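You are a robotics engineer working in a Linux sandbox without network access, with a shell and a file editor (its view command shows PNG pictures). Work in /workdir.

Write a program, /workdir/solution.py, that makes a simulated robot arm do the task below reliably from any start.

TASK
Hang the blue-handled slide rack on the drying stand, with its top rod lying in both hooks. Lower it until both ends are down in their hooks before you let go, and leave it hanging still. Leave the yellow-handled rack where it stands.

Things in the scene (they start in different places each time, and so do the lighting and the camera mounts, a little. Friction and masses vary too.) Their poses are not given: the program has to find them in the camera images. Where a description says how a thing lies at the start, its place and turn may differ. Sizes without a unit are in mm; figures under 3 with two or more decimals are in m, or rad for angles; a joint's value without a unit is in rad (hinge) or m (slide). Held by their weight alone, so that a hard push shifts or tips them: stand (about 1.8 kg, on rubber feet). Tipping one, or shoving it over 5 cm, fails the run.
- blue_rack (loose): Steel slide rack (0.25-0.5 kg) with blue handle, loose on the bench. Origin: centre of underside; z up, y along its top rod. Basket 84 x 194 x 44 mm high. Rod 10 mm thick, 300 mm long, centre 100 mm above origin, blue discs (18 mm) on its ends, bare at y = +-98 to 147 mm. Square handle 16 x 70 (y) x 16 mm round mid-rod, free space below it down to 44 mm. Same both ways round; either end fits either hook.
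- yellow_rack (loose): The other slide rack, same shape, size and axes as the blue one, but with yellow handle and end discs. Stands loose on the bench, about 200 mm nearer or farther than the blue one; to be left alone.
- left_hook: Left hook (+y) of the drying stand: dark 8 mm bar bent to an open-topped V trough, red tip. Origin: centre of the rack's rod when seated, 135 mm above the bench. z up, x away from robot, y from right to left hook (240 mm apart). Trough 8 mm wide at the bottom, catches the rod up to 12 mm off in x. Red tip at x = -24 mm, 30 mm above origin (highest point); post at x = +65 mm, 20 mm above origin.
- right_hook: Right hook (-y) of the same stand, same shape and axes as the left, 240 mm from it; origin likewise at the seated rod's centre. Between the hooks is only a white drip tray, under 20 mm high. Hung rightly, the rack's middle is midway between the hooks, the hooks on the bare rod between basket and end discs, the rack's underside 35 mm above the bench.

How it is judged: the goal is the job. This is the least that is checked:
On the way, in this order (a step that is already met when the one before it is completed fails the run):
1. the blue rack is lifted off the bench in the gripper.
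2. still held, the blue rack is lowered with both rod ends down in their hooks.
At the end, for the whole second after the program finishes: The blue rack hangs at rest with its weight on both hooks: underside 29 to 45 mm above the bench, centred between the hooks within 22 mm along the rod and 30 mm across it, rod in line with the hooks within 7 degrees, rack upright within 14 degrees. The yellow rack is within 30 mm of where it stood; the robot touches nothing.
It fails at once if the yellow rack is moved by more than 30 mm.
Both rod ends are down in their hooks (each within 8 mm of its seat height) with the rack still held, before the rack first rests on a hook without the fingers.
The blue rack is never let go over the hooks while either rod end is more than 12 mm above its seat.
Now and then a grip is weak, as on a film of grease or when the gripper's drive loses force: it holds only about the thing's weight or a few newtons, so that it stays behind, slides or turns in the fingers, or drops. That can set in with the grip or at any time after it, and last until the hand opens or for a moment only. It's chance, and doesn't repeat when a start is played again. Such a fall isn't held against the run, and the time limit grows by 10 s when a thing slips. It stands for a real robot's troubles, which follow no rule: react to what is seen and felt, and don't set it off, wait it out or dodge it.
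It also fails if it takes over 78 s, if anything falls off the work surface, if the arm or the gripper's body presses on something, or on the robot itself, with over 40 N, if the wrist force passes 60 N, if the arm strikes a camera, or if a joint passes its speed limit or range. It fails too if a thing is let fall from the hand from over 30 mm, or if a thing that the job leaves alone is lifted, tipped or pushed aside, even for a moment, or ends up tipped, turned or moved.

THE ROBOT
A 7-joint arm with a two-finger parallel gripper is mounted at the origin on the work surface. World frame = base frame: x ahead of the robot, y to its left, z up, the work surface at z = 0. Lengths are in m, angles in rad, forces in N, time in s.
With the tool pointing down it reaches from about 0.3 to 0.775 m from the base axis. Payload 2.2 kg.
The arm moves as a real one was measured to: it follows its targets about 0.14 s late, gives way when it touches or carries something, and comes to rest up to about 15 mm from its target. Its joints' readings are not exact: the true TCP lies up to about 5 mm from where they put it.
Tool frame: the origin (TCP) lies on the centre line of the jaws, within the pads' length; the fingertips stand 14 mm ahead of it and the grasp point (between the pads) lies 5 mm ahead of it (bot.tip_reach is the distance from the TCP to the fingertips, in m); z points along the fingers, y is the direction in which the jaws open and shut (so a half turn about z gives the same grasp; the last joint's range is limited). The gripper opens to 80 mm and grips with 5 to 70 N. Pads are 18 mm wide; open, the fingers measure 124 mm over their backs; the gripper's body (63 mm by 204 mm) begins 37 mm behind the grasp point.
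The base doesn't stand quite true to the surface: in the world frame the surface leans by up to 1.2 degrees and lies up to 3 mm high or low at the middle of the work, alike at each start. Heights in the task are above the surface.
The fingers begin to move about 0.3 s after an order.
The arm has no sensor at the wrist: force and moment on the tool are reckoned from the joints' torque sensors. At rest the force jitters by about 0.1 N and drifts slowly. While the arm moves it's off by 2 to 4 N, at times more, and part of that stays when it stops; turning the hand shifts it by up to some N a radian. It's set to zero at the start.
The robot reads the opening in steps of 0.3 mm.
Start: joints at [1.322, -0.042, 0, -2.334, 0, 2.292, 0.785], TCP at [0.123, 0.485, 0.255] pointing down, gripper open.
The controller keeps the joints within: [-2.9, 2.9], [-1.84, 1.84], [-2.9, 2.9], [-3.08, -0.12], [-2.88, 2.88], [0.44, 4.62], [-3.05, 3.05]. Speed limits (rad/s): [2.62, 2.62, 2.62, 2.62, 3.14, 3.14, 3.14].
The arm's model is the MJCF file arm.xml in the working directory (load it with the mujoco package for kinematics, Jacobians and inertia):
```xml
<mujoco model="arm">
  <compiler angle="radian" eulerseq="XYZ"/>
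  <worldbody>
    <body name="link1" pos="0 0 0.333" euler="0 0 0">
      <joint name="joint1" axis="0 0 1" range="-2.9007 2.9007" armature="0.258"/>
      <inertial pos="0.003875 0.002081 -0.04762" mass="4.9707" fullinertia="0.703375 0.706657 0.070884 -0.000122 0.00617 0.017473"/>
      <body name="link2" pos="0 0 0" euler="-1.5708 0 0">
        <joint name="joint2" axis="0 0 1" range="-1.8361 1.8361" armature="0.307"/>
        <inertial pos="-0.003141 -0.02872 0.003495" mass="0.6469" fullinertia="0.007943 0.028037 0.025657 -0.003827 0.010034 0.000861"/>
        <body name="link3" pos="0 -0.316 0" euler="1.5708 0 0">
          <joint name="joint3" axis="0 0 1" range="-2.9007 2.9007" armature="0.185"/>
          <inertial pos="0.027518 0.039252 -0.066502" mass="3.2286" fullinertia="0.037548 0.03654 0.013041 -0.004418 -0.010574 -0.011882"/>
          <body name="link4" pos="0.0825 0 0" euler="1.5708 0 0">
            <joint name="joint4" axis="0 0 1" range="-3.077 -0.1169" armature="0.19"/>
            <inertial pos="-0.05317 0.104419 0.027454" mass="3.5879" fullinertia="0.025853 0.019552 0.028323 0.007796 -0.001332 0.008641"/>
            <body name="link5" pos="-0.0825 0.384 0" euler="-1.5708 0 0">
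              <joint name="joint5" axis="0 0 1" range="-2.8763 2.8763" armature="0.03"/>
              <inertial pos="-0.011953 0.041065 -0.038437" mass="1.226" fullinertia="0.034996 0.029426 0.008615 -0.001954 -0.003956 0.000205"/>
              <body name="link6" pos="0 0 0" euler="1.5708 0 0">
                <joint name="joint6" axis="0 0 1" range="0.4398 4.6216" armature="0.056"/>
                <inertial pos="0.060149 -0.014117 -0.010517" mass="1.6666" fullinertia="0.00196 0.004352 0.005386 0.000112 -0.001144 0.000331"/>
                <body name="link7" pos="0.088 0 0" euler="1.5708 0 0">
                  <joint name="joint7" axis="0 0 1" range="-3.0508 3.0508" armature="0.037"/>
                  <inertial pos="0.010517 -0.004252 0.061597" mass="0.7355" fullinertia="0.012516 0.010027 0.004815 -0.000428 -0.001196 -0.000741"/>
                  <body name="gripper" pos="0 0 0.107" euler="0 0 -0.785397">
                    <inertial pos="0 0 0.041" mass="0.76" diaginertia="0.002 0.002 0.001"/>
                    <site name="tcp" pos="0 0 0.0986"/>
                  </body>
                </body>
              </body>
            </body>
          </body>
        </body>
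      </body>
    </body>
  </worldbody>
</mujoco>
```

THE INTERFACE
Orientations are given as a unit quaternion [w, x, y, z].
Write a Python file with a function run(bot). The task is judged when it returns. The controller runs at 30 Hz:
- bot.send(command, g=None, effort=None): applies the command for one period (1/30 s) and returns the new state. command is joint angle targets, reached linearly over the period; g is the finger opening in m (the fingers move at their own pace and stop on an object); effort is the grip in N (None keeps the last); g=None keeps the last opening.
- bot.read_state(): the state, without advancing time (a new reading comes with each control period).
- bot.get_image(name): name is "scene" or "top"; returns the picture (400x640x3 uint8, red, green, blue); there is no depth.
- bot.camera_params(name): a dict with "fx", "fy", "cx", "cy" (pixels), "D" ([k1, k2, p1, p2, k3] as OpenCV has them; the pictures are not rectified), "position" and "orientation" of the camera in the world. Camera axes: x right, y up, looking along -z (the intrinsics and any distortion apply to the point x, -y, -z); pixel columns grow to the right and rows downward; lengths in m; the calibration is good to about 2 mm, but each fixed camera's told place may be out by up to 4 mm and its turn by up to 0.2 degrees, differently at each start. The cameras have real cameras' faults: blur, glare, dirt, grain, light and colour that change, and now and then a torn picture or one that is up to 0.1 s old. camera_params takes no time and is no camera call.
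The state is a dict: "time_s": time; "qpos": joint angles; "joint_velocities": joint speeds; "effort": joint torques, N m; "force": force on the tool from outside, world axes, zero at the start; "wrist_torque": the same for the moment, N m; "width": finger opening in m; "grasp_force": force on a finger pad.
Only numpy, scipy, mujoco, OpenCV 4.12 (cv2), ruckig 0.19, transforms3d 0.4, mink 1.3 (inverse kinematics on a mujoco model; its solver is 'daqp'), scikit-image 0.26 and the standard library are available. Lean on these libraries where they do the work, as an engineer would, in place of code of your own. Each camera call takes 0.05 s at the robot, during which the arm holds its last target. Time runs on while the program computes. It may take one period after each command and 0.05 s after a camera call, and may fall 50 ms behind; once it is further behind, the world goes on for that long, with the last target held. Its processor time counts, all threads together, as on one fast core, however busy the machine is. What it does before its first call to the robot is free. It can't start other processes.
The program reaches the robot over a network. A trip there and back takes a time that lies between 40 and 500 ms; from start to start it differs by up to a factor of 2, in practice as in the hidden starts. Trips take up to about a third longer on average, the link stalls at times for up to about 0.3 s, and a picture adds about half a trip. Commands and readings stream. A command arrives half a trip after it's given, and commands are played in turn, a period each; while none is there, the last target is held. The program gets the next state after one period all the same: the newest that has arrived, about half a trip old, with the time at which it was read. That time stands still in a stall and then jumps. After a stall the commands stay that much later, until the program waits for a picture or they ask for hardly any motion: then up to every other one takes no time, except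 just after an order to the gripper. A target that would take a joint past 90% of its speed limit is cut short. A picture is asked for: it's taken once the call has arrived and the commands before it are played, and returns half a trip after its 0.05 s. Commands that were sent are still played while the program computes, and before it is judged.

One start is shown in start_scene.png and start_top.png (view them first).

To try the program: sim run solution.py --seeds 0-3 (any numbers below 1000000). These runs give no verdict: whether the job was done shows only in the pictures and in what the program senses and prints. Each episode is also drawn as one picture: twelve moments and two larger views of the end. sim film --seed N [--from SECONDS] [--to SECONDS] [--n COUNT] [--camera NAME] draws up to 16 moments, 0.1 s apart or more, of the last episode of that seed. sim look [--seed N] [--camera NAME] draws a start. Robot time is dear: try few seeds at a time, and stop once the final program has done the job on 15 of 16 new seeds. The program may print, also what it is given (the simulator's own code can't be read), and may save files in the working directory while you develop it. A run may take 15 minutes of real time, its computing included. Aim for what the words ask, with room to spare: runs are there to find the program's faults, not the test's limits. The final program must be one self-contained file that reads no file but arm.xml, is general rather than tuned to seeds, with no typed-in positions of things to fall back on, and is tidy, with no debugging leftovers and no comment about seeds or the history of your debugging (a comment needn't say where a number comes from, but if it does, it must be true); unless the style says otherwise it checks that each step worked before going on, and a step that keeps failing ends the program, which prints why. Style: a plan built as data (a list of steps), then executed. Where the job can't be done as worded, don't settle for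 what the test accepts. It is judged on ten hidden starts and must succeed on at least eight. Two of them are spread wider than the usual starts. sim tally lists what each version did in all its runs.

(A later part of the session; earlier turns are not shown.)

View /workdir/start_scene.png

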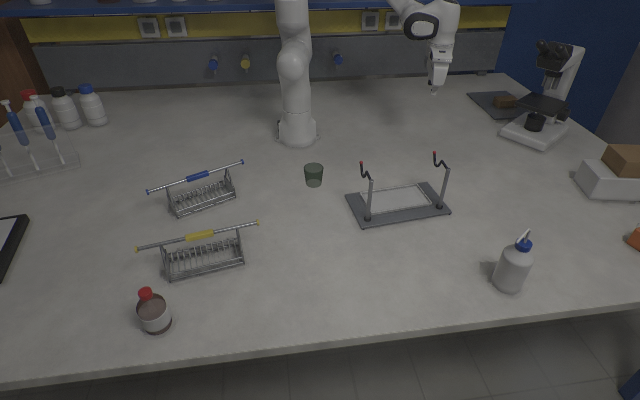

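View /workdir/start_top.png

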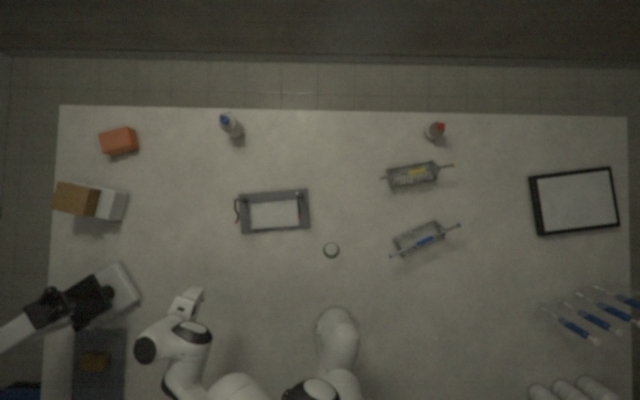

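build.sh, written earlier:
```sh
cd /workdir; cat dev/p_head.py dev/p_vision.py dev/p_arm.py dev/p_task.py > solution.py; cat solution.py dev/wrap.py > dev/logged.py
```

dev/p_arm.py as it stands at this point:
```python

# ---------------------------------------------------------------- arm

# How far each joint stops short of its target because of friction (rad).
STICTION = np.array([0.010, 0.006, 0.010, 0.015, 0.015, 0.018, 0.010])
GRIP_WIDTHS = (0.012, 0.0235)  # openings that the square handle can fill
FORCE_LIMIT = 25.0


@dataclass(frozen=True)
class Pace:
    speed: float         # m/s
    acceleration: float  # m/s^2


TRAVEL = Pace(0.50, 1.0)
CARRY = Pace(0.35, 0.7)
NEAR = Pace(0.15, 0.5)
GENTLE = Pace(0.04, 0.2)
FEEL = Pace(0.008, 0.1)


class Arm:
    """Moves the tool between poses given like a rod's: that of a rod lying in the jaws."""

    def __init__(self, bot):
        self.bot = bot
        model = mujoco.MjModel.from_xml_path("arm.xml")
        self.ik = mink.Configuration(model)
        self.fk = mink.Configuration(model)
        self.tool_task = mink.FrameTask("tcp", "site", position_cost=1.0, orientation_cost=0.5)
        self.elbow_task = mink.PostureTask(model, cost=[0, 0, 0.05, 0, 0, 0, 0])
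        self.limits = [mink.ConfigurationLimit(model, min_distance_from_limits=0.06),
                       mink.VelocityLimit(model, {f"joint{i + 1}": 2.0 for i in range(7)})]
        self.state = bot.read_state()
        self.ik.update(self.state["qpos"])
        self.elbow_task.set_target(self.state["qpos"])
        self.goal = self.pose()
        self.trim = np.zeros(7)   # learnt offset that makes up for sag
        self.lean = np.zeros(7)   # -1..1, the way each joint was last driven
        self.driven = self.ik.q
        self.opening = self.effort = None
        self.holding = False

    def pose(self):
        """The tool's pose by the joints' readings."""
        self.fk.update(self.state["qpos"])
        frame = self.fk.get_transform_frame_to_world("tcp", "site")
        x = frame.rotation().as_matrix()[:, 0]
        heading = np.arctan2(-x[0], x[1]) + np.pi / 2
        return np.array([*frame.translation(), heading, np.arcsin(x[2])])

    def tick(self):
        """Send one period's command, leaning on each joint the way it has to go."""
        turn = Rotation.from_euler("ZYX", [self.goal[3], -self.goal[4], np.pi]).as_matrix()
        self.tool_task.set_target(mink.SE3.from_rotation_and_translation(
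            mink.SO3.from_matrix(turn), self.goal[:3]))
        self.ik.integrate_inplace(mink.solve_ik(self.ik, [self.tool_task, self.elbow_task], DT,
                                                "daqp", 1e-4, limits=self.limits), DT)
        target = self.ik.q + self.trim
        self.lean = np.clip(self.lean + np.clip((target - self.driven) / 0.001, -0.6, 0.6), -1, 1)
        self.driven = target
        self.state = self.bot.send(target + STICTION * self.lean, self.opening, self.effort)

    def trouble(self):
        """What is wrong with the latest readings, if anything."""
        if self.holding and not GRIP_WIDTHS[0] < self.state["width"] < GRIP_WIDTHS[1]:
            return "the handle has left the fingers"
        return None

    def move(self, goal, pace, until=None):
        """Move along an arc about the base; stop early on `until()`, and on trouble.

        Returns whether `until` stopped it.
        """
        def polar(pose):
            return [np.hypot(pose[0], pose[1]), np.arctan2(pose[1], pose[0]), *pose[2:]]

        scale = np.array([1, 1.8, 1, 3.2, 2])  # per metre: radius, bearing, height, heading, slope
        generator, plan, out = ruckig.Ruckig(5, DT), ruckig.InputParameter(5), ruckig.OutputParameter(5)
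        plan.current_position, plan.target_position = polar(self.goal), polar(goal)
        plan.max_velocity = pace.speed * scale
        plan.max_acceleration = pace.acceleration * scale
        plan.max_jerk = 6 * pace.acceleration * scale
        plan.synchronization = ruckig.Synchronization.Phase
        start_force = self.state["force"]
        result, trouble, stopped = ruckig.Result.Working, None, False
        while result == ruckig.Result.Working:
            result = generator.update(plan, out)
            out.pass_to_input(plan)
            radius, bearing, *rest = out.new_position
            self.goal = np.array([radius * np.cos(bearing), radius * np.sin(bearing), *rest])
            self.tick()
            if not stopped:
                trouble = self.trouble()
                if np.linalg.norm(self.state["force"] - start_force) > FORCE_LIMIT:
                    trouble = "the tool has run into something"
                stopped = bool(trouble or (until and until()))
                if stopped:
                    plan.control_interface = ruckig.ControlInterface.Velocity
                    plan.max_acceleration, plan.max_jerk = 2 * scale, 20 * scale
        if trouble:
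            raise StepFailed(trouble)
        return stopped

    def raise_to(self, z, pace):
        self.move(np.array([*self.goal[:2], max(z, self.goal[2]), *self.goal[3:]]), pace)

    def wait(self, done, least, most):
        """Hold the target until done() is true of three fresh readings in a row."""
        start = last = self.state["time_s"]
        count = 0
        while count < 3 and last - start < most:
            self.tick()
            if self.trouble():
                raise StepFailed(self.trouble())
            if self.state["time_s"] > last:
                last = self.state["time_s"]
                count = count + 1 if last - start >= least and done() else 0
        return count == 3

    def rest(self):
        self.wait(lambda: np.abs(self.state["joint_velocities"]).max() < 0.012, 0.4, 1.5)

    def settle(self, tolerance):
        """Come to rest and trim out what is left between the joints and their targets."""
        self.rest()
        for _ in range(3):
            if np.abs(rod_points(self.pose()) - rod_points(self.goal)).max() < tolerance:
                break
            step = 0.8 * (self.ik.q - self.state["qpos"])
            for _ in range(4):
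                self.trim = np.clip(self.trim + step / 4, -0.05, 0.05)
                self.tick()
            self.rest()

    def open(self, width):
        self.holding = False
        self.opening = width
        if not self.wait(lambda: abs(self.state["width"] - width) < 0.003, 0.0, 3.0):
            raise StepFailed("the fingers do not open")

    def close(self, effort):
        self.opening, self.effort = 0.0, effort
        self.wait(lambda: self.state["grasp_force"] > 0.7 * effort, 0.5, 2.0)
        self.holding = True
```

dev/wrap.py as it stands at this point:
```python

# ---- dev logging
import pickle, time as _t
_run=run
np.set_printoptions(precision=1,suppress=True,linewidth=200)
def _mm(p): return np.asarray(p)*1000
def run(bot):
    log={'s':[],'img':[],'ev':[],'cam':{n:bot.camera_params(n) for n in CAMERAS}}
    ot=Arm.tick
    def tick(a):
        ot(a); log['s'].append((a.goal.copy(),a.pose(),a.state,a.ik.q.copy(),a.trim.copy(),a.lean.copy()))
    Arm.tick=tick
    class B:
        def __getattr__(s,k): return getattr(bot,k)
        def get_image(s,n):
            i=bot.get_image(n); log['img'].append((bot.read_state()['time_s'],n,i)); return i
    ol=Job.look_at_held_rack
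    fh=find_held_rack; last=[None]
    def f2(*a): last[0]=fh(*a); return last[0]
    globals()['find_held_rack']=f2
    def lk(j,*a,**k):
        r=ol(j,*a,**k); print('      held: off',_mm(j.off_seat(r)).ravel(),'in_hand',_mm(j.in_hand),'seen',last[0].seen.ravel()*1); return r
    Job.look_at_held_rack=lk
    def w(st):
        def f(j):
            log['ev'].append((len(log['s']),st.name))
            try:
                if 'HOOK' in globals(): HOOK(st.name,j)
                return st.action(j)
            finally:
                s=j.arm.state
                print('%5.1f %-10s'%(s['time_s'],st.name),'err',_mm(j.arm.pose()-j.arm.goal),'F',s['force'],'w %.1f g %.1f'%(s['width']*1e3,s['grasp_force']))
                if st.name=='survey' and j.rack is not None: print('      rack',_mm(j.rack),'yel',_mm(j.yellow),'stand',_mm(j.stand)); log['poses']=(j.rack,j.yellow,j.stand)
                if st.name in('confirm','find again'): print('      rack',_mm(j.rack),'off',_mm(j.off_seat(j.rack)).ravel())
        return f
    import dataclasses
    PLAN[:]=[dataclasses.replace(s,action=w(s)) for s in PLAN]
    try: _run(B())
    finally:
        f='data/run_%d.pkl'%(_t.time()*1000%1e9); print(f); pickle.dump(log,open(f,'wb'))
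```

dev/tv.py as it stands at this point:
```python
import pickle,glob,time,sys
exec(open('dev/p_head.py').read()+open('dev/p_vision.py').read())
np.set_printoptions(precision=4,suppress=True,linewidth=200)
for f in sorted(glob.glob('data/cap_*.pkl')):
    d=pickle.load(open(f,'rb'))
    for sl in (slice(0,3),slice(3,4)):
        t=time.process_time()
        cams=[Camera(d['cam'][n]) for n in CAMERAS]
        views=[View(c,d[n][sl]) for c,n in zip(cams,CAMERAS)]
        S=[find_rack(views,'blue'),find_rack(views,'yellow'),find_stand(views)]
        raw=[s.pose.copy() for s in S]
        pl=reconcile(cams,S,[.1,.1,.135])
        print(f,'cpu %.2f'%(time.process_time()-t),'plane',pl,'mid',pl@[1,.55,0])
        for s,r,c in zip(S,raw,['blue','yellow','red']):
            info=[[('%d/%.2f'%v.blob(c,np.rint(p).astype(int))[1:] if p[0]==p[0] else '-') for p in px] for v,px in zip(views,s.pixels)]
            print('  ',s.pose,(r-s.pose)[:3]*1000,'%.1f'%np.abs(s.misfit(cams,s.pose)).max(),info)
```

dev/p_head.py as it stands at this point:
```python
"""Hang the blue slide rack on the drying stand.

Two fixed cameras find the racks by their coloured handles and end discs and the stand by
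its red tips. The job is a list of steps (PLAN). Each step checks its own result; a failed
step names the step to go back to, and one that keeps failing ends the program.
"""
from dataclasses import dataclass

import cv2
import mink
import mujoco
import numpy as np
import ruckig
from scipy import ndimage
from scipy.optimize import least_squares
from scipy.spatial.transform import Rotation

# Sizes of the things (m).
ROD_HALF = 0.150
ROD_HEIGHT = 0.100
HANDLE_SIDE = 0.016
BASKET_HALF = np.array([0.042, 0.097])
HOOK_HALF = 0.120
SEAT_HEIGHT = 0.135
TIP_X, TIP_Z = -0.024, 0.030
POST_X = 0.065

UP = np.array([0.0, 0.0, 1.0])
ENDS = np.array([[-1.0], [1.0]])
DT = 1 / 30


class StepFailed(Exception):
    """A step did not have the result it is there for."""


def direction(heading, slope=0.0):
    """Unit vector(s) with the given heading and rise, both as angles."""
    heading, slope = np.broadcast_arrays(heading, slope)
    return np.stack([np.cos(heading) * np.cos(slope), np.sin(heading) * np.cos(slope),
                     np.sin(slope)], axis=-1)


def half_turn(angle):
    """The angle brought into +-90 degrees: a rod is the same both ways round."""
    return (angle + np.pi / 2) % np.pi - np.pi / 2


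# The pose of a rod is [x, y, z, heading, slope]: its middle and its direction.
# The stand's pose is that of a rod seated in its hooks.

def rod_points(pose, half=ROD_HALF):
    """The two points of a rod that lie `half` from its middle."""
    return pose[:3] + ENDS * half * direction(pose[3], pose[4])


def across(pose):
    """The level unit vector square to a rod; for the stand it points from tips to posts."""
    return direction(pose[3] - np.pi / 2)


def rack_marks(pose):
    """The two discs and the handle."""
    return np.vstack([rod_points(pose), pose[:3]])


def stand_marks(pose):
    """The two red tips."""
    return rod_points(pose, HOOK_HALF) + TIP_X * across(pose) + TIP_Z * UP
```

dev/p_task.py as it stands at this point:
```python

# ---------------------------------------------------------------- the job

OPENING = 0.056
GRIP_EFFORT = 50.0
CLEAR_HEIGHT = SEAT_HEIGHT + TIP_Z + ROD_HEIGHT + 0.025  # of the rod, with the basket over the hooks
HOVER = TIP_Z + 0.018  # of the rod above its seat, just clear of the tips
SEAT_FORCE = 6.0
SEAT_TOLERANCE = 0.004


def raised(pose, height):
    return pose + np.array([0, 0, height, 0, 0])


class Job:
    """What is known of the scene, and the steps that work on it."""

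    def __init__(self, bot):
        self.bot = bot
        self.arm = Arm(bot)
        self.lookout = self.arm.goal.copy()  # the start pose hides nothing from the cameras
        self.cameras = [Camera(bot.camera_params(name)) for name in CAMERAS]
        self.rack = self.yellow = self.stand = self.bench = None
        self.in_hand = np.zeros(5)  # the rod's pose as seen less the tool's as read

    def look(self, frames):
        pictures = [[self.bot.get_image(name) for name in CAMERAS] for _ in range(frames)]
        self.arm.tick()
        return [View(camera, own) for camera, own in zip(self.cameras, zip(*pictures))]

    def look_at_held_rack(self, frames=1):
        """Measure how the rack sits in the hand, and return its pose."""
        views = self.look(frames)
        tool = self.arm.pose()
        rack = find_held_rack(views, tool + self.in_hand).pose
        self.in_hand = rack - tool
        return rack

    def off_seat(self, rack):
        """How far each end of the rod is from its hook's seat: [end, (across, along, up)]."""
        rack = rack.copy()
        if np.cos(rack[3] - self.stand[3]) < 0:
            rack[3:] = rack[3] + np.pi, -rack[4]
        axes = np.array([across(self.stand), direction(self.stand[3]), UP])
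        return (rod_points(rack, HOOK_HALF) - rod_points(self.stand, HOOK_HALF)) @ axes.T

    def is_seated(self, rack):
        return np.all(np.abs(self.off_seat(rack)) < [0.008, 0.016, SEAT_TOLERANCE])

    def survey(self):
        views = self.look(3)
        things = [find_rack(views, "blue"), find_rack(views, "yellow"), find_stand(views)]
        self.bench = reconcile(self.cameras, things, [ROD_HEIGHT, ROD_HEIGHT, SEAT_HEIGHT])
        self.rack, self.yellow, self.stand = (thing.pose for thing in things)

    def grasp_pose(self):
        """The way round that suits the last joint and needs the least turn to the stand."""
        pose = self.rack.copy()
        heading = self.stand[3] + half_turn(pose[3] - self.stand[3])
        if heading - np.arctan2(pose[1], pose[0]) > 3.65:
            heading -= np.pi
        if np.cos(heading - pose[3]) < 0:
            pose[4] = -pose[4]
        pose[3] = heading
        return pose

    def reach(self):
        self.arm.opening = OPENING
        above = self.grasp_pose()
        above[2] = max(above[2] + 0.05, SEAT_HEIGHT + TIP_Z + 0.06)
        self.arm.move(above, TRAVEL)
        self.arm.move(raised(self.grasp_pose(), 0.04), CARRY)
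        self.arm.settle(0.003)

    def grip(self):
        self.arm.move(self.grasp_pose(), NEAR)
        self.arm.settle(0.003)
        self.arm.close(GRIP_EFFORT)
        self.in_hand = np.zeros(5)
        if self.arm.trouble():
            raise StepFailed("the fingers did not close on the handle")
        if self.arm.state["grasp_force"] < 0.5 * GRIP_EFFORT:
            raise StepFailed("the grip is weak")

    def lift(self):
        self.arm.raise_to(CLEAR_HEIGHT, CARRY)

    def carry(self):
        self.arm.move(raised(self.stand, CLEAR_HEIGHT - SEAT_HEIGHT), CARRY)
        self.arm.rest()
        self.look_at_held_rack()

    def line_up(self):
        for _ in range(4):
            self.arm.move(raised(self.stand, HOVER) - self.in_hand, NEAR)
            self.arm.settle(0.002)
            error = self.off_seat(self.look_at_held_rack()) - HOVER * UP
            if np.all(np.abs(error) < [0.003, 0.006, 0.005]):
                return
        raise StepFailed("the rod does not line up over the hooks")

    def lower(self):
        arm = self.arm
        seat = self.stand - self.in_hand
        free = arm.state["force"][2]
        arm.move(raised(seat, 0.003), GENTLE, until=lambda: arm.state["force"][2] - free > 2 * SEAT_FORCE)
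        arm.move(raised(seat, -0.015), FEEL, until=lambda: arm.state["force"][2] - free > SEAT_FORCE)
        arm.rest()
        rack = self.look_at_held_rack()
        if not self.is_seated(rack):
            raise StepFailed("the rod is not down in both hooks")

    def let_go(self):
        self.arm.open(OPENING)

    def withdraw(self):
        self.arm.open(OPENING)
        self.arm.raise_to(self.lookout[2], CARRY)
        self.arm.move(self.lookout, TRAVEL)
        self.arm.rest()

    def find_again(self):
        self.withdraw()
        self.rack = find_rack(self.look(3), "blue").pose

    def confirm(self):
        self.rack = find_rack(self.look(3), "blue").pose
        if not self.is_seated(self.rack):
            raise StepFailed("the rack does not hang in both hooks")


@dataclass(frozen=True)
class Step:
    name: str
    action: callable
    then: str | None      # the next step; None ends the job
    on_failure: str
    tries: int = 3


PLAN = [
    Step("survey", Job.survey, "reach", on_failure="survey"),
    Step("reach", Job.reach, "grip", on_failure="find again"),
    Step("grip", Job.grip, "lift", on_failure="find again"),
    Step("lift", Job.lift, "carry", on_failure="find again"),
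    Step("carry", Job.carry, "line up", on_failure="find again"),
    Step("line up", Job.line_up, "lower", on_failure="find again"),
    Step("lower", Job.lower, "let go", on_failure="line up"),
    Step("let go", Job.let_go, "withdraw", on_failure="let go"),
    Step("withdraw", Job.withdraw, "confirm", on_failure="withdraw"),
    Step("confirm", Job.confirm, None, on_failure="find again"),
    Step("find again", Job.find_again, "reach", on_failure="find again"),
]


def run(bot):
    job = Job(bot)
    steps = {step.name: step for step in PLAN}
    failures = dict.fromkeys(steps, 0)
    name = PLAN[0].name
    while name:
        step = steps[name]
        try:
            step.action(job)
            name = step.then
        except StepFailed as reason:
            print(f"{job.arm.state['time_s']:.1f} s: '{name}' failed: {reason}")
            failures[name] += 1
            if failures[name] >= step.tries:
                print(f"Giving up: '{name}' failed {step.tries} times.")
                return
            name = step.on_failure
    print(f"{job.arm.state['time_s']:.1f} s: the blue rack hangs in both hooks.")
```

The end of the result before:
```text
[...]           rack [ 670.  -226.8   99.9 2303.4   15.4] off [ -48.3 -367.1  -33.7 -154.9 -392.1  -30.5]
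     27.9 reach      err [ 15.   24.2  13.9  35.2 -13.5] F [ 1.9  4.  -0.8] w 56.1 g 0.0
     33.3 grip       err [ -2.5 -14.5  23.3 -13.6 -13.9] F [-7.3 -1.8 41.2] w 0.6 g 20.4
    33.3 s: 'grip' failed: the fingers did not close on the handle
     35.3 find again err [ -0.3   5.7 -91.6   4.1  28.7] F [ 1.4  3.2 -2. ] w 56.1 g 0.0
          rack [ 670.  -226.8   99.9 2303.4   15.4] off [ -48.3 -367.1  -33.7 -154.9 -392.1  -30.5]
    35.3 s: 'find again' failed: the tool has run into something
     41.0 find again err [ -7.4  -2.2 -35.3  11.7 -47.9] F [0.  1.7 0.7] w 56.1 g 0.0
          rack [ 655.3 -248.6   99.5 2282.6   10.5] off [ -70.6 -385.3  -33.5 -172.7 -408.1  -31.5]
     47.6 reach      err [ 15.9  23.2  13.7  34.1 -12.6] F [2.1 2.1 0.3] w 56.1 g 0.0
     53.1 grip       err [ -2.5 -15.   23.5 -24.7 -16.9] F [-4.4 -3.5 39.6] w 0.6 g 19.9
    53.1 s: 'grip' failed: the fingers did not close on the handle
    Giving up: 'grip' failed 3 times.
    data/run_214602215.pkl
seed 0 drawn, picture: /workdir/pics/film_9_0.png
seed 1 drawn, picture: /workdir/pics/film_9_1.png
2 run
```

```bash
cd /workdir; cat > dev/log.py <<'E'
import pickle,sys,numpy as np
np.set_printoptions(precision=1,suppress=True,linewidth=220)
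L=pickle.load(open(sys.argv[1],'rb')); a,b,k=float(sys.argv[2]),float(sys.argv[3]),int(sys.argv[4]); J=len(sys.argv)>5
ev=dict(L['ev'])
for i,(g,p,s,q,tr,le) in enumerate(L['s']):
    if a<=s['time_s']<=b:
        if i in ev: print('--',ev[i])
        if i%k==0:
            if J: print('%.2f'%s['time_s'],(p-g)*1e3,'dq',(s['qpos']-q)*1e3,'tr',tr*1e3,le,'v%.3f'%np.abs(s['joint_velocities']).max())
            else: print('%.2f'%s['time_s'],g[:3]*1e3,(p-g)*1e3,'F',s['force'],'M',s['wrist_torque']*10,'w%.1f g%.1f'%(s['width']*1e3,s['grasp_force']))
E
python dev/log.py data/run_214600053.pkl 4 9 3 j
```

```text
4.11 [-13.6 173.9   4.3 247.3   2.9] dq [ 285.3 -111.5  -21.9 -162.9    2.1   55.2   16.3] tr [0. 0. 0. 0. 0. 0. 0.] [-1.   1.  -0.7  1.  -1.  -1.  -1. ] v0.899
4.21 [ -0.6 159.9   3.8 225.    2.3] dq [ 260.1 -104.5  -22.3 -155.1    2.4   53.9   13.1] tr [0. 0. 0. 0. 0. 0. 0.] [-1.   1.  -0.5  1.  -1.  -1.  -1. ] v0.897
4.30 [  7.4 137.7   3.1 194.3   1.6] dq [ 224.9  -93.8  -22.5 -141.3    2.6   50.3    8.5] tr [0. 0. 0. 0. 0. 0. 0.] [-1.   1.  -0.3  1.  -1.  -1.  -1. ] v0.882
4.41 [  8.6  96.2   1.7 140.5   0.5] dq [ 161.6  -72.8  -22.7 -112.3    2.8   41.3   -1. ] tr [0. 0. 0. 0. 0. 0. 0.] [-1.   1.  -0.1  1.  -1.  -1.  -1. ] v0.800
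4.51 [ 4.  55.5  0.2 89.1 -0.8] dq [100.4 -51.1 -22.9 -81.8   3.   31.5 -10.8] tr [0. 0. 0. 0. 0. 0. 0.] [-1.   1.   0.1  1.  -1.  -1.  -1. ] v0.645
4.61 [-2.8 20.3 -1.3 43.6 -2.2] dq [ 47.4 -30.8 -22.9 -53.2   3.   21.9 -18.1] tr [0. 0. 0. 0. 0. 0. 0.] [-1.   1.   0.2  1.  -1.  -1.  -1. ] v0.447
4.71 [-7.8 -1.8 -1.6 13.1 -3.1] dq [ 12.6 -17.1 -21.2 -31.8   3.   13.2 -20.8] tr [0. 0. 0. 0. 0. 0. 0.] [-1.   1.   0.2  0.4 -1.   0.  -1. ] v0.252
4.78 [-9.1 -9.1  2.9  2.4 -3.4] dq [ -0.1 -16.6 -18.9 -18.8   3.    0.2 -20.8] tr [0. 0. 0. 0. 0. 0. 0.] [-1.   1.   0.2 -1.  -1.   1.  -1. ] v0.131
4.90 [ -8.  -10.8  14.4   0.5  -2.9] dq [ -5.6 -25.5 -14.9  -1.8   3.1 -25.6 -20.9] tr [0. 0. 0. 0. 0. 0. 0.] [-1.   1.   0.2 -1.  -1.   1.  -0.9] v0.047
5.01 [-6.4 -7.3 30.6  5.8 -3.4] dq [ -5.6 -45.9  -8.9   9.4   3.1 -58.4 -21. ] tr [0. 0. 0. 0. 0. 0. 0.] [-1.   1.   0.2 -1.  -1.   1.  -0.8] v0.050
5.12 [-6.1 -5.  43.6  8.8 -8.3] dq [ -5.6 -64.2  -5.5  16.4   3.2 -89.2 -21.1] tr [0. 0. 0. 0. 0. 0. 0.] [-1.   1.   0.2 -1.  -1.   1.  -0.7] v0.109
5.20 [-6.1 -4.8 51.   9.1 -9.9] dq [  -5.6  -77.    -5.2   16.5    3.3 -103.6  -21.2] tr [0. 0. 0. 0. 0. 0. 0.] [-1.   1.   0.2 -1.  -1.   1.  -0.6] v0.230
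5.31 [ -6.3  -4.7  44.2   9.1 -10.5] dq [ -5.6 -70.8  -5.2   7.9   3.3 -89.5 -21.3] tr [0. 0. 0. 0. 0. 0. 0.] [-1.   1.   0.2 -1.  -1.   1.  -0.5] v0.332
5.39 [ -6.7  -4.6  31.7   9.2 -11.4] dq [ -5.6 -54.8  -5.2  -0.1   3.4 -66.3 -21.3] tr [0. 0. 0. 0. 0. 0. 0.] [-1.   1.   0.2 -1.  -1.   1.  -0.5] v0.350
5.50 [ -7.2  -4.3  11.1   9.3 -13.4] dq [ -5.6 -24.9  -5.2  -7.6   3.4 -30.9 -21.3] tr [0. 0. 0. 0. 0. 0. 0.] [-1.   1.   0.2 -1.  -1.   1.  -0.5] v0.295
5.61 [ -7.4  -4.3  -5.3   9.4 -15.7] dq [ -5.6   1.4  -5.2  -9.3   3.4  -5.3 -21.3] tr [0. 0. 0. 0. 0. 0. 0.] [-1.   1.   0.2 -1.  -1.   1.  -0.5] v0.194
5.70 [ -7.6  -4.2 -13.2   9.4 -17. ] dq [ -5.6  14.3  -5.2  -9.3   3.4   6.3 -21.3] tr [0. 0. 0. 0. 0. 0. 0.] [-1.   1.   0.2 -1.  -1.   1.  -0.5] v0.088
5.81 [ -7.6  -4.2 -15.3   9.4 -17.2] dq [ -5.6  17.9  -5.2  -9.3   3.4   9.7 -21.3] tr [0. 0. 0. 0. 0. 0. 0.] [-1.   1.   0.2 -1.  -1.   1.  -0.5] v0.010
5.91 [ -7.3  -4.3 -15.2   9.4 -16. ] dq [ -5.6  17.8  -5.2  -9.3   3.4  10.9 -21.3] tr [0. 0. 0. 0. 0. 0. 0.] [-1.   1.   0.2 -1.  -1.   1.  -0.5] v0.009
6.01 [ -7.3  -4.3 -15.1   9.4 -15.6] dq [ -5.6  17.8  -5.2  -9.3   3.4  11.3 -21.3] tr [ 1.1 -3.6  1.   1.9 -0.7 -2.2  4.3] [-0.4  0.4  0.8 -0.4 -1.   0.4  0.1] v0.004
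6.11 [ -7.3  -4.3 -15.1   9.4 -15.5] dq [ -5.6  17.8  -5.2  -9.3   3.4  11.4 -21.3] tr [  4.5 -14.3   4.1   7.4  -2.7  -8.9  17. ] [ 1. -1.  1.  1. -1. -1.  1.] v0.002
6.20 [ -7.2  -4.3 -15.1   9.5 -15.4] dq [ -5.6  17.8  -5.1  -9.3   3.4  11.4 -21.3] tr [  4.5 -14.3   4.1   7.4  -2.7  -8.9  17. ] [ 1. -1.  1.  1. -1. -1.  1.] v0.004
6.31 [ -2.4  -1.3 -11.2  13.4  -6.2] dq [ -4.9  16.6   1.4  -2.    3.4  11.4 -19.3] tr [  4.5 -14.3   4.1   7.4  -2.7  -8.9  17. ] [ 1. -1.  1.  1. -1. -1.  1.] v0.144
6.40 [ 7.3  5.3 -0.7 17.2 11.5] dq [  1.5   9.9   9.5  12.7   3.4   7.1 -10.3] tr [  4.5 -14.3   4.1   7.4  -2.7  -8.9  17. ] [ 1. -1.  1.  1. -1. -1.  1.] v0.147
6.51 [14.3 12.1 10.6 21.1 22.3] dq [12.2 -1.4 12.1 22.7  3.4 -3.4 -1.4] tr [  4.5 -14.3   4.1   7.4  -2.7  -8.9  17. ] [ 1. -1.  1.  1. -1. -1.  1.] v0.099
6.60 [16.  14.7 15.2 22.6 25.3] dq [16.6 -8.  12.1 23.7  3.4 -7.9  1.5] tr [  4.5 -14.3   4.1   7.4  -2.7  -8.9  17. ] [ 1. -1.  1.  1. -1. -1.  1.] v0.041
6.69 [16.1 14.8 16.  22.8 25.7] dq [16.8 -9.4 12.1 23.7  3.4 -8.8  1.6] tr [  4.5 -14.3   4.1   7.4  -2.7  -8.9  17. ] [ 1. -1.  1.  1. -1. -1.  1.] v0.007
6.80 [15.9 14.9 15.9 22.8 24.9] dq [16.8 -9.4 12.1 23.7  3.4 -9.7  1.6] tr [  4.5 -14.3   4.1   7.4  -2.7  -8.9  17. ] [ 1. -1.  1.  1. -1. -1.  1.] v0.005
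6.91 [15.9 14.9 15.9 22.8 24.7] dq [16.8 -9.4 12.1 23.7  3.4 -9.9  1.6] tr [ -2.3 -10.5  -0.7  -2.1  -4.   -5.   16.4] [-0.2  0.2 -0.2 -0.2 -1.   0.2  0.3] v0.002
6.99 [15.9 14.9 15.9 22.8 24.7] dq [16.8 -9.4 12.1 23.7  3.4 -9.9  1.6] tr [ -9.   -6.8  -5.5 -11.6  -5.4  -1.1  15.7] [-1.   1.  -1.  -1.  -1.   1.  -0.3] v0.002
7.12 [15.  13.9 15.4 20.4 23.2] dq [ 16.5  -9.4  10.5  22.6   3.4 -10.1   2.4] tr [ -9.   -6.8  -5.5 -11.6  -5.4  -1.1  15.7] [-1.   1.  -1.  -1.  -1.   1.  -0.3] v0.068
7.19 [ 8.2  7.3 10.8  8.6 12.2] dq [ 13.3  -8.6   0.7  13.3   3.3 -10.1   3.1] tr [ -9.   -6.8  -5.5 -11.6  -5.4  -1.1  15.7] [-1.   1.  -1.  -1.  -1.   1.  -0.3] v0.179
7.31 [ -8.4  -9.8  -2.4 -20.8 -12.1] dq [ -3.5  -1.6 -15.5  -7.1   2.4  -5.4   3.1] tr [ -9.   -6.8  -5.5 -11.6  -5.4  -1.1  15.7] [-1.   1.  -1.  -1.  -1.   1.  -0.3] v0.180
7.39 [-15.5 -18.2  -9.3 -35.3 -19.9] dq [-16.8   4.8 -17.5 -14.5   1.6   0.8   3.1] tr [ -9.   -6.8  -5.5 -11.6  -5.4  -1.1  15.7] [-1.   1.  -1.  -1.  -1.   1.  -0.3] v0.124
7.50 [-18.2 -21.6 -12.8 -41.5 -23.1] dq [-23.1   9.4 -17.5 -16.2   1.5   3.8   3.1] tr [ -9.   -6.8  -5.5 -11.6  -5.4  -1.1  15.7] [-1.   1.  -1.  -1.  -1.   1.  -0.3] v0.011
7.61 [-17.8 -21.  -12.9 -40.4 -22.7] dq [-22.1   9.5 -17.5 -16.2   1.5   4.4   3.1] tr [ -9.   -6.8  -5.5 -11.6  -5.4  -1.1  15.7] [-1.   1.  -1.  -1.  -1.   1.  -0.3] v0.012
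7.70 [-17.5 -20.4 -12.9 -39.4 -22.4] dq [-21.1   9.5 -17.5 -16.2   1.5   4.6   3.1] tr [-4.8 -8.7 -2.  -8.3 -5.7 -2.1 15.1] [-0.4  0.4 -0.4 -0.4 -1.   0.4 -0.9] v0.009
7.81 [-17.3 -20.1 -12.9 -38.8 -22.3] dq [-20.5   9.5 -17.5 -16.2   1.5   4.8   3.1] tr [  8.  -14.4   8.5   1.4  -6.6  -4.8  13.3] [ 1. -1.  1.  1. -1. -1. -1.] v0.002
7.91 [-17.  -19.7 -12.8 -38.1 -21.9] dq [-20.3   9.5 -17.  -16.    1.5   5.    3. ] tr [  8.  -14.4   8.5   1.4  -6.6  -4.8  13.3] [ 1. -1.  1.  1. -1. -1. -1.] v0.031
8.00 [-10.1 -12.3  -9.4 -21.3 -12.9] dq [-16.9   9.   -5.9  -8.8   1.4   5.1  -1.4] tr [  8.  -14.4   8.5   1.4  -6.6  -4.8  13.3] [ 1. -1.  1.  1. -1. -1. -1.] v0.189
8.12 [ 7.2  7.6  1.9 12.8 11. ] dq [ 1.4  3.3 13.3  8.9  1.1  3.8 -1.5] tr [  8.  -14.4   8.5   1.4  -6.6  -4.8  13.3] [ 1. -1.  1.  1. -1. -1. -1.] v0.205
8.19 [14.5 18.   8.1 30.2 19.4] dq [15.9 -2.1 16.9 15.4  1.1  0.1 -1.5] tr [  8.  -14.4   8.5   1.4  -6.6  -4.8  13.3] [ 1. -1.  1.  1. -1. -1. -1.] v0.169
8.31 [18.1 24.4 12.6 40.9 23.6] dq [26.5 -7.8 16.9 17.1  1.1 -3.1 -1.5] tr [  8.  -14.4   8.5   1.4  -6.6  -4.8  13.3] [ 1. -1.  1.  1. -1. -1. -1.] v0.022
8.41 [17.8 23.8 12.9 40.1 23.5] dq [25.7 -8.3 16.8 17.1  0.8 -3.6 -1.5] tr [  8.  -14.4   8.5   1.4  -6.6  -4.8  13.3] [ 1. -1.  1.  1. -1. -1. -1.] v0.019
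8.52 [17.3 22.5 12.8 38.3 23.1] dq [23.7 -8.3 16.8 17.1  0.6 -4.1 -1.5] tr [  8.  -14.4   8.5   1.4  -6.6  -4.8  13.3] [ 1. -1.  1.  1. -1. -1. -1.] v0.016
8.61 [17.  21.9 12.8 37.3 23. ] dq [22.7 -8.3 16.8 17.1  0.6 -4.1 -1.5] tr [  8.  -14.4   8.5   1.4  -6.6  -4.8  13.3] [ 1. -1.  1.  1. -1. -1. -1.] v0.007
-- grip
8.69 [16.9 21.8 13.  37.1 22.9] dq [22.5 -8.6 16.8 17.1  0.6 -4.4 -1.5] tr [  8.  -14.4   8.5   1.4  -6.6  -4.8  13.3] [ 1.  -0.8  1.   1.  -1.  -0.7 -1. ] v0.001
8.81 [16.9 21.8 15.1 37.1 22.9] dq [ 22.5 -12.   16.8  17.4   0.6  -8.2  -1.5] tr [  8.  -14.4   8.5   1.4  -6.6  -4.8  13.3] [ 1.   1.   1.   0.7 -1.   1.  -1. ] v0.002
8.91 [16.9 21.8 21.7 37.1 22.9] dq [ 22.5 -22.7  16.8  18.    0.7 -19.5  -1.6] tr [  8.  -14.4   8.5   1.4  -6.6  -4.8  13.3] [ 1.   1.   1.   0.  -1.   1.  -0.9] v0.002
```

```bash
cd /workdir; cat > dev/fit.py <<'E'
import pickle,numpy as np,mujoco
from scipy.signal import savgol_filter
from scipy.optimize import least_squares
np.set_printoptions(precision=2,suppress=True,linewidth=200)
ST=np.array([0.010, 0.006, 0.010, 0.015, 0.015, 0.018, 0.010])
m=mujoco.MjModel.from_xml_path('arm.xml');d=mujoco.MjData(m);m.opt.gravity[:]=0;m.opt.timestep=1/300
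segs=[]
L=pickle.load(open('data/arm.pkl','rb'))
segs.append((np.array([l[1] for l in L]),np.array([l[2]['time_s'] for l in L]),np.array([l[2]['qpos'] for l in L])))
for f in('data/run_214600053.pkl','data/run_214602215.pkl'):
    L=pickle.load(open(f,'rb'))
    for (i,n),(j,_) in zip(L['ev'],L['ev'][1:]):
        if n=='reach':
            S=L['s'][i:j]; segs.append((np.array([s[3]+s[4]+ST*s[5] for s in S]),np.array([s[2]['time_s'] for s in S]),np.array([s[2]['qpos'] for s in S])))
segs=[segs[i] for i in (0,1,2,4,5)]
def sim(p,seg,dl):
    K,D,F,b=np.exp(p[:7]),np.exp(p[7:14]),np.exp(p[14:21]),p[21:28]
    C,T,Q=seg; n=len(C); t0=np.percentile(T-np.arange(n)/30,80)
    ts=T[0]+np.arange(int((T[-1]-T[0])*300)+2)/300
    c=np.array([np.interp(ts,t0+dl+np.arange(n)/30,C[:,j]) for j in range(7)]).T
    m.dof_damping[:]=D;m.dof_frictionloss[:]=F;m.jnt_stiffness[:]=K;m.dof_solref[:]=[.007,1];m.dof_solimp[:,:2]=.999
    mujoco.mj_resetData(m,d);d.qpos=Q[0];out=np.empty((len(ts),7));u=K*(c+b/100)
    for k in range(len(ts)):
        out[k]=d.qpos; d.qfrc_applied=u[k]; mujoco.mj_step(m,d)
    return np.array([np.interp(T,ts,out[:,j]) for j in range(7)]).T-Q
def res(p): return np.concatenate([sim(p,s,p[28+i]).ravel()*1e3 for i,s in enumerate(segs)])
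if __name__=='__main__':
    p=np.r_[np.log([150,200,150,120,40,30,12]),np.log([15,20,15,12,4,3,1.2]),np.log([1.2,1.2,1.2,1.5,.5,.5,.1]),np.zeros(7),[.22]*len(segs)]
    r=least_squares(res,p,loss='soft_l1',f_scale=2,jac=lambda p:(lambda r0:np.array([(res(p+e*.01)-r0)/.01 for e in np.eye(len(p))]).T)(res(p)),max_nfev=40);p=r.x
    print('K',np.exp(p[:7]),'\nD',np.exp(p[7:14]),'\nF',np.exp(p[14:21]),'\nband',np.exp(p[14:21]-p[:7])*1e3,'\nb',p[21:28]*10,p[28:])
    for i,s in enumerate(segs): print(np.median(np.abs(sim(p,s,p[28+i])),0)*1e3)
    np.save('data/p.npy',p)
E
time python dev/fit.py
```

```text
K [333.86 172.49 334.58 379.69  38.71  12.99  11.8 ] 
D [27.   28.34  6.86 53.19  3.48  1.32  1.06] 
F [3.38 1.21 0.81 5.94 0.89 0.24 0.25] 
band [10.12  7.03  2.43 15.65 23.   18.7  21.54] 
b [  2.96   5.02  -9.11  -7.6   -0.51   4.93 -10.61] [0.25 0.24 0.39 0.24 0.24]
[1.41 7.7  1.5  3.95 0.01 1.46 2.67]
[1.76 2.83 4.18 2.47 0.16 2.09 7.1 ]
[2.19 7.55 4.57 5.98 0.06 3.18 6.32]
[1.83 3.2  5.45 2.91 0.15 1.63 3.96]
[2.04 5.35 6.29 3.89 0.47 2.36 2.94]

real	1m31.389s
user	1m42.100s
sys	0m0.149s
```

```bash
cd /workdir; python - <<'E'
s=open('dev/p_arm.py').read()
s=s.replace('''# How far each joint stops short of its target because of friction (rad).
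STICTION = np.array([0.010, 0.006, 0.010, 0.015, 0.015, 0.018, 0.010])
''','''TRIM_GAIN = 1.5  # 1/s; slow enough for the arm's and the link's delay
TRIM_LIMIT = np.array([0.018, 0.018, 0.018, 0.05, 0.05])
''')
s=s.replace('''        self.trim = np.zeros(7)   # learnt offset that makes up for sag
        self.lean = np.zeros(7)   # -1..1, the way each joint was last driven
        self.driven = self.ik.q
''','''        self.trim = np.zeros(5)  # added to the goal to make up for sag and friction
''')
a=s.index('    def tick'); b=s.index('    def trouble')
s=s[:a]+'''    def tick(self):
        """Send one period's command."""
        target = self.goal + self.trim
        turn = Rotation.from_euler("ZYX", [target[3], -target[4], np.pi]).as_matrix()
        self.tool_task.set_target(mink.SE3.from_rotation_and_translation(
            mink.SO3.from_matrix(turn), target[:3]))
        self.ik.integrate_inplace(mink.solve_ik(self.ik, [self.tool_task, self.elbow_task], DT,
                                                "daqp", 1e-4, limits=self.limits), DT)
        self.state = self.bot.send(self.ik.q, self.opening, self.effort)

'''+s[b:]
a=s.index('    def settle'); b=s.index('    def open')
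s=s[:a]+'''    def settle(self, tolerance):
        """Come to rest, then trim the command until a rod in the jaws is where it should be."""
        def trimmed():
            pose = self.pose()
            error = np.abs(rod_points(pose, HOOK_HALF) - rod_points(self.goal, HOOK_HALF)).max()
            if error > tolerance:
                self.trim = np.clip(self.trim + TRIM_GAIN * DT * (self.goal - pose),
                                    -TRIM_LIMIT, TRIM_LIMIT)
            return error <= tolerance

        self.rest()
        self.wait(trimmed, 0.0, 2.5)
        if np.linalg.norm((self.pose() - self.goal)[:3]) > 0.008:
            raise StepFailed("the arm does not get to its target")

'''+s[b:]
open('dev/p_arm.py','w').write(s)
s=open('dev/wrap.py').read().replace(",a.lean.copy()",",0"); open('dev/wrap.py','w').write(s)
E
sh dev/build.sh; cat dev/logged.py - > dev/free.py <<'E'
def free(j):
    a=j.arm
    for p in([.626,-.272,.24,2.93,0],[.585,.16,.24,1.29,0],[.45,-.36,.24,1.23,0]):
        p=np.array(p); a.move(raised(p,.1),TRAVEL); a.move(p,NEAR); a.rest(); print(a.state['time_s'],_mm(a.pose()-a.goal)); a.settle(.002); print(a.state['time_s'],_mm(a.pose()-a.goal),_mm(a.trim))
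        a.rest(); print('   later',_mm(a.pose()-a.goal))
        a.move(raised(p,-.045),GENTLE); a.rest(); print('   down',_mm(a.pose()-a.goal))
PLAN[:]=[Step('free',free,None,'free',1)]
E
sim run dev/free.py --seeds 0
```

```text
seed 0: ran (27.17 s)
  peaks (forces smoothed over 0.04 s; joint_speed as a share of its limit): {'wrist_N': 2.46, 'joint_speed': 0.69}
  printed:
    4.15 [  0.2  -0.6  -3.7 -11.3  11.8]
    6.725 [ 1.7 -1.2  0.3  0.7 -2.1] [ -4.8   3.5   7.4  12.6 -11.7]
       later [ 0.5 -0.5  0.4  0.9 -0.6]
       down [-5.7  2.2  6.3  0.9 -0.2]
    12.5083 [-4.6  3.   4.1 22.9 -4.5]
    14.35 [-1.7 -0.7  1.1  0.5 -2.2] [  2.3  -0.4  -0.  -14.   -5.2]
       later [-1.2 -0.8 -0.4 -0.6 -2.1]
       down [ 1.7 -0.3 -0.5 -1.2 -3.9]
    20.1667 [  3.8   0.8  -2.9 -27.4  10.4]
    23.15 [ 1.5 -1.1 -0.1  1.2 -1.2] [ -8.6   0.3   7.4  15.7 -17.7]
       later [ 0.  -0.3  0.4  0.7 -1. ]
       down [-5.7  4.2  7.   0.9 -1.6]
     25.7 free       err [-5.7  4.2  7.   0.9 -1.6] F [0.  0.  0.6] w 80.6 g 0.0
    25.7 s: the blue rack hangs in both hooks.
    data/run_214805280.pkl
seed 0 drawn, picture: /workdir/pics/film_10_0.png
1 run
```

```bash
cd /workdir; python - <<'E'
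s=open('dev/p_arm.py').read()
s=s.replace('''TRIM_LIMIT =''','''LAG_PERIODS = 11  # from a command to the reading that shows it
SIDEWAYS = np.array([1, 1, 0, 1, 1])
TRIM_LIMIT =''')
s=s.replace('''    acceleration: float  # m/s^2
''','''    acceleration: float  # m/s^2
    steer: bool          # whether sideways errors are trimmed out on the way
''')
a=s.index('TRAVEL =');b=s.index('class Arm')
s=s[:a]+'''TRAVEL = Pace(0.50, 1.0, steer=False)
CARRY = Pace(0.35, 0.7, steer=False)
NEAR = Pace(0.09, 0.3, steer=True)
GENTLE = Pace(0.035, 0.2, steer=True)
FEEL = Pace(0.008, 0.1, steer=False)


'''+s[b:]
s=s.replace('''        self.opening = self.effort = None
''','''        self.past_goals = deque([self.goal], maxlen=LAG_PERIODS)
        self.fresh = False  # whether the last period brought a new reading
        self.opening = self.effort = None
''')
s=s.replace('''        self.state = self.bot.send(self.ik.q, self.opening, self.effort)
''','''        state = self.bot.send(self.ik.q, self.opening, self.effort)
        self.state, self.fresh = state, state["time_s"] > self.state["time_s"]
        self.past_goals.append(self.goal)

    def steer(self, axes):
        """Trim the command by the error against the goal that the readings should show by now."""
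        if self.fresh:
            error = np.clip(self.past_goals[0] - self.pose(), -TRIM_LIMIT / 2, TRIM_LIMIT / 2)
            self.trim = np.clip(self.trim + TRIM_GAIN * DT * axes * error, -TRIM_LIMIT, TRIM_LIMIT)
''')
s=s.replace('''            self.tick()
            if not stopped:''','''            if pace.steer:
                self.steer(SIDEWAYS)
            elif pace.speed > NEAR.speed:
                self.trim *= 0.95  # it holds only near where it was learnt
            self.tick()
            if not stopped:''')
a=s.index('    def settle'); b=s.index('    def open')
s=s[:a]+'''    def settle(self, tolerance):
        """Come to rest, and trim the command until a rod in the jaws is within [x, y, z] of goal."""
        def trimmed():
            error = np.abs(rod_points(self.pose(), HOOK_HALF) - rod_points(self.goal, HOOK_HALF))
            if np.all(error < tolerance):
                return True
            self.steer(1.0)
            return False

        self.rest()
        self.wait(trimmed, 0.0, 2.0)
        if np.linalg.norm((self.pose() - self.goal)[:3]) > 0.010:
            raise StepFailed("the arm does not get to its target")

'''+s[b:]
s=s.replace('''        start = last = self.state["time_s"]
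        count = 0
        while count < 3 and last - start < most:''','''        start, waited, count = self.state["time_s"], 0.0, 0
        while count < 3 and waited < most:''').replace('''            if self.state["time_s"] > last:
                last = self.state["time_s"]
                count = count + 1 if last - start >= least and done() else 0''','''            if self.fresh:
                waited = self.state["time_s"] - start
                count = count + 1 if waited >= least and done() else 0''')
s=s.replace('''        start_force = self.state["force"]
''','''        allowed = max(FORCE_LIMIT, np.linalg.norm(self.state["force"]) + 5)
''').replace('''np.linalg.norm(self.state["force"] - start_force) > FORCE_LIMIT''','''np.linalg.norm(self.state["force"]) > allowed''').replace("FORCE_LIMIT = 25.0","FORCE_LIMIT = 20.0")
open('dev/p_arm.py','w').write(s)
s=open('dev/p_head.py').read().replace("from dataclasses","from collections import deque\nfrom dataclasses");open('dev/p_head.py','w').write(s)
s=open('dev/p_task.py').read()
s=s.replace('''        self.arm.move(raised(self.grasp_pose(), 0.04), CARRY)
        self.arm.settle(0.003)
''','''        self.arm.move(raised(self.grasp_pose(), 0.035), NEAR)
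''').replace('''        self.arm.move(self.grasp_pose(), NEAR)
        self.arm.settle(0.003)
''','''        self.arm.move(self.grasp_pose(), GENTLE)
        self.arm.settle([0.003, 0.003, 0.004])
''').replace("self.arm.settle(0.002)","self.arm.settle([0.004, 0.004, 0.007])").replace("[0.003, 0.006, 0.005]","[0.005, 0.008, 0.008]")
open('dev/p_task.py','w').write(s)
E
sh dev/build.sh; sim run dev/logged.py --seeds 0-1
```

```text
seed 0: ran (38.59 s, 0.22 s of it while the program computed)
  peaks (forces smoothed over 0.04 s; joint_speed as a share of its limit): {'wrist_N': 5.21, 'joint_speed': 0.35}
  printed:
      1.8 survey     err [0. 0. 0. 0. 0.] F [ 0.1 -0.1 -0. ] w 80.6 g 0.0
          rack [ 626.4 -272.7  103.1 2934.8   12.4] yel [ 435.4 -178.4  103.8 1079.7   -5.3] stand [ 585.1  161.6  135.6 1286.2   -5.4]
      6.0 reach      err [ 1.8  2.   9.9  7.2 -9.3] F [ 2.1 -3.6 -0.5] w 56.1 g 0.0
      9.0 grip       err [ 0.5 -1.3 -0.7  0.3  0.8] F [ 3.4 -4.  -0.2] w 15.8 g 50.0
     10.2 lift       err [  1.8  -1.8 -35.8   0.2   4.2] F [ 2.6 -4.7 -2.7] w 15.8 g 50.0
          held: off [ -0.1   9.2 142.1   2.5   9.2 144.4] in_hand [-0.2  5.3  1.1  2.2 17.7] seen [1 1 1 1]
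     13.4 carry      err [  3.9   3.3 -12.8 -12.9  -8. ] F [ 0.6  0.8 -3.7] w 15.8 g 50.0
          held: off [ 0.   1.2 42.6  0.3  1.2 44.9] in_hand [-2.7  5.5  0.  -2.2 17.7] seen [1 1 1 1]
     17.2 line up    err [ 2.9  0.8 -3.2  3.4  9.5] F [-0.5  0.4 -4.8] w 15.8 g 50.0
          held: off [ 2.  -0.6  6.6  0.1 -0.6  6.3] in_hand [-1.7  5.4  0.7  0.2 20.9] seen [1 1 0 1]
     21.5 lower      err [-0.2 -0.8 13.4  5.5 -4.4] F [-2.   1.1  2.6] w 15.8 g 50.0
    21.5 s: 'lower' failed: the rod is not down in both hooks
          held: off [ 4.   0.4 44.8  3.7  0.4 44. ] in_hand [-1.   5.2 -0.2  2.3 14. ] seen [1 1 0 1]
     24.6 line up    err [ 3.1 -0.6 -2.7 -0.5  3.3] F [ 0.7 -0.3 -5. ] w 15.8 g 50.0
          held: off [-0.9 -1.6  4.1 -1.2 -1.6  7. ] in_hand [-1.3  5.7  1.5  3.2 28.7] seen [1 1 1 1]
     29.6 lower      err [-1.1 -1.7 17.9  0.2 -2.9] F [-2.4 -0.1  3. ] w 15.8 g 50.0
    29.6 s: 'lower' failed: the rod is not down in both hooks
          held: off [ 2.6  2.7 47.8  2.7  2.7 46.5] in_hand [-1.   5.4  0.8  4.7 12.9] seen [1 1 1 1]
     32.1 line up    err [ 3.   2.1 -0.2 -1.9 10.3] F [ 0.5  0.5 -4.5] w 15.8 g 50.0
          held: off [-1.7  1.5  4.1 -0.8  1.5  6.8] in_hand [-1.9  6.   1.3  0.4 30. ] seen [1 1 1 1]
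     37.1 lower      err [ 0.   1.2 18.5  0.4 -6. ] F [-3.  -0.7  3.6] w 15.8 g 50.0
    37.1 s: 'lower' failed: the rod is not down in both hooks
    Giving up: 'lower' failed 3 times.
    data/run_214872809.pkl
seed 1: ran (37.75 s, 0.15 s of it while the program computed)
  peaks (forces smoothed over 0.04 s; joint_speed as a share of its limit): {'wrist_N': 6.32, 'joint_speed': 0.48}
  printed:
      1.8 survey     err [-0.  0.  0.  0.  0.] F [-0.1  0.2  0.1] w 80.6 g 0.0
          rack [ 681.8 -208.1   98.5 2333.8    7.3] yel [ 457.6 -263.1   99.3 1754.8    3.3] stand [ 665.7  166.2  132.  1843.2    2.1]
      5.9 reach      err [2.5 3.3 7.6 4.2 8.6] F [0.8 3.8 0.8] w 56.1 g 0.0
      8.9 grip       err [ 0.4 -0.7 -0.6 -1.9 -0.7] F [0.7 3.4 2. ] w 15.4 g 50.0
     10.1 lift       err [  1.3  -1.  -33.   -1.8  -4.9] F [ 1.4  4.1 -2.8] w 15.4 g 50.0
          held: off [  7.4   0.5 141.9   3.5   0.4 144.7] in_hand [ 0.5  0.7  3.1 -2.8 11.5] seen [1 1 1 0]
     12.9 carry      err [  4.6   1.2 -14.8  19.    0.4] F [ 1.3  2.2 -3.6] w 15.4 g 50.0
          held: off [ 2.9 -1.2 44.9  3.9 -1.3 44.6] in_hand [ 1.   0.3  3.4 -7.1  9. ] seen [1 1 0 0]
     16.8 line up    err [ 3.2  0.1 -3.6 -0.1  1.2] F [ 0.4  1.5 -4. ] w 15.4 g 50.0
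          held: off [-1.3  0.4  3.1 -0.   0.4  7.7] in_hand [-1.9  0.9  2.5 -7.6 29.3] seen [1 1 1 0]
     21.8 lower      err [ 2.1 -0.3 19.  -4.9 -1.4] F [ 0.4 -0.1  3.9] w 15.4 g 50.0
    21.8 s: 'lower' failed: the rod is not down in both hooks
          held: off [ 1.1  1.3 46.   0.   1.3 42.9] in_hand [-1.7  1.6  1.8 -8.2 15.6] seen [1 1 0 0]
     24.2 line up    err [ 0.   0.7 -2.8  5.1  1.1] F [ 1.9  2.2 -4.4] w 15.4 g 50.0
          held: off [-1.6  1.1  2.3 -0.8  1.   6.9] in_hand [ -2.9   1.4   1.7 -10.4  45.7] seen [1 1 1 0]
     29.2 lower      err [ -0.2   0.9  18.1  -1.4 -11.2] F [1.4 1.7 3. ] w 15.4 g 50.0
    29.2 s: 'lower' failed: the rod is not down in both hooks
          held: off [ 4.4  0.3 46.9  3.5  0.3 43. ] in_hand [-2.2  1.9  1.4 -2.9 15.1] seen [1 1 1 0]
     31.6 line up    err [ 3.   0.8 -2.8 -3.7 14.4] F [ 1.4  2.3 -4.5] w 15.4 g 50.0
          held: off [-0.5 -2.3  4.1 -0.4 -2.4  8.1] in_hand [-1.8  0.9  3.1 -5.5 49.4] seen [1 1 1 0]
     36.3 lower      err [ -0.3  -1.3  15.1   2.1 -17.5] F [0.8 1.9 2.6] w 15.4 g 50.0
    36.3 s: 'lower' failed: the rod is not down in both hooks
    Giving up: 'lower' failed 3 times.
    data/run_214872670.pkl
seed 0 drawn, picture: /workdir/pics/film_12_0.png
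seed 1 drawn, picture: /workdir/pics/film_12_1.png
2 run
```

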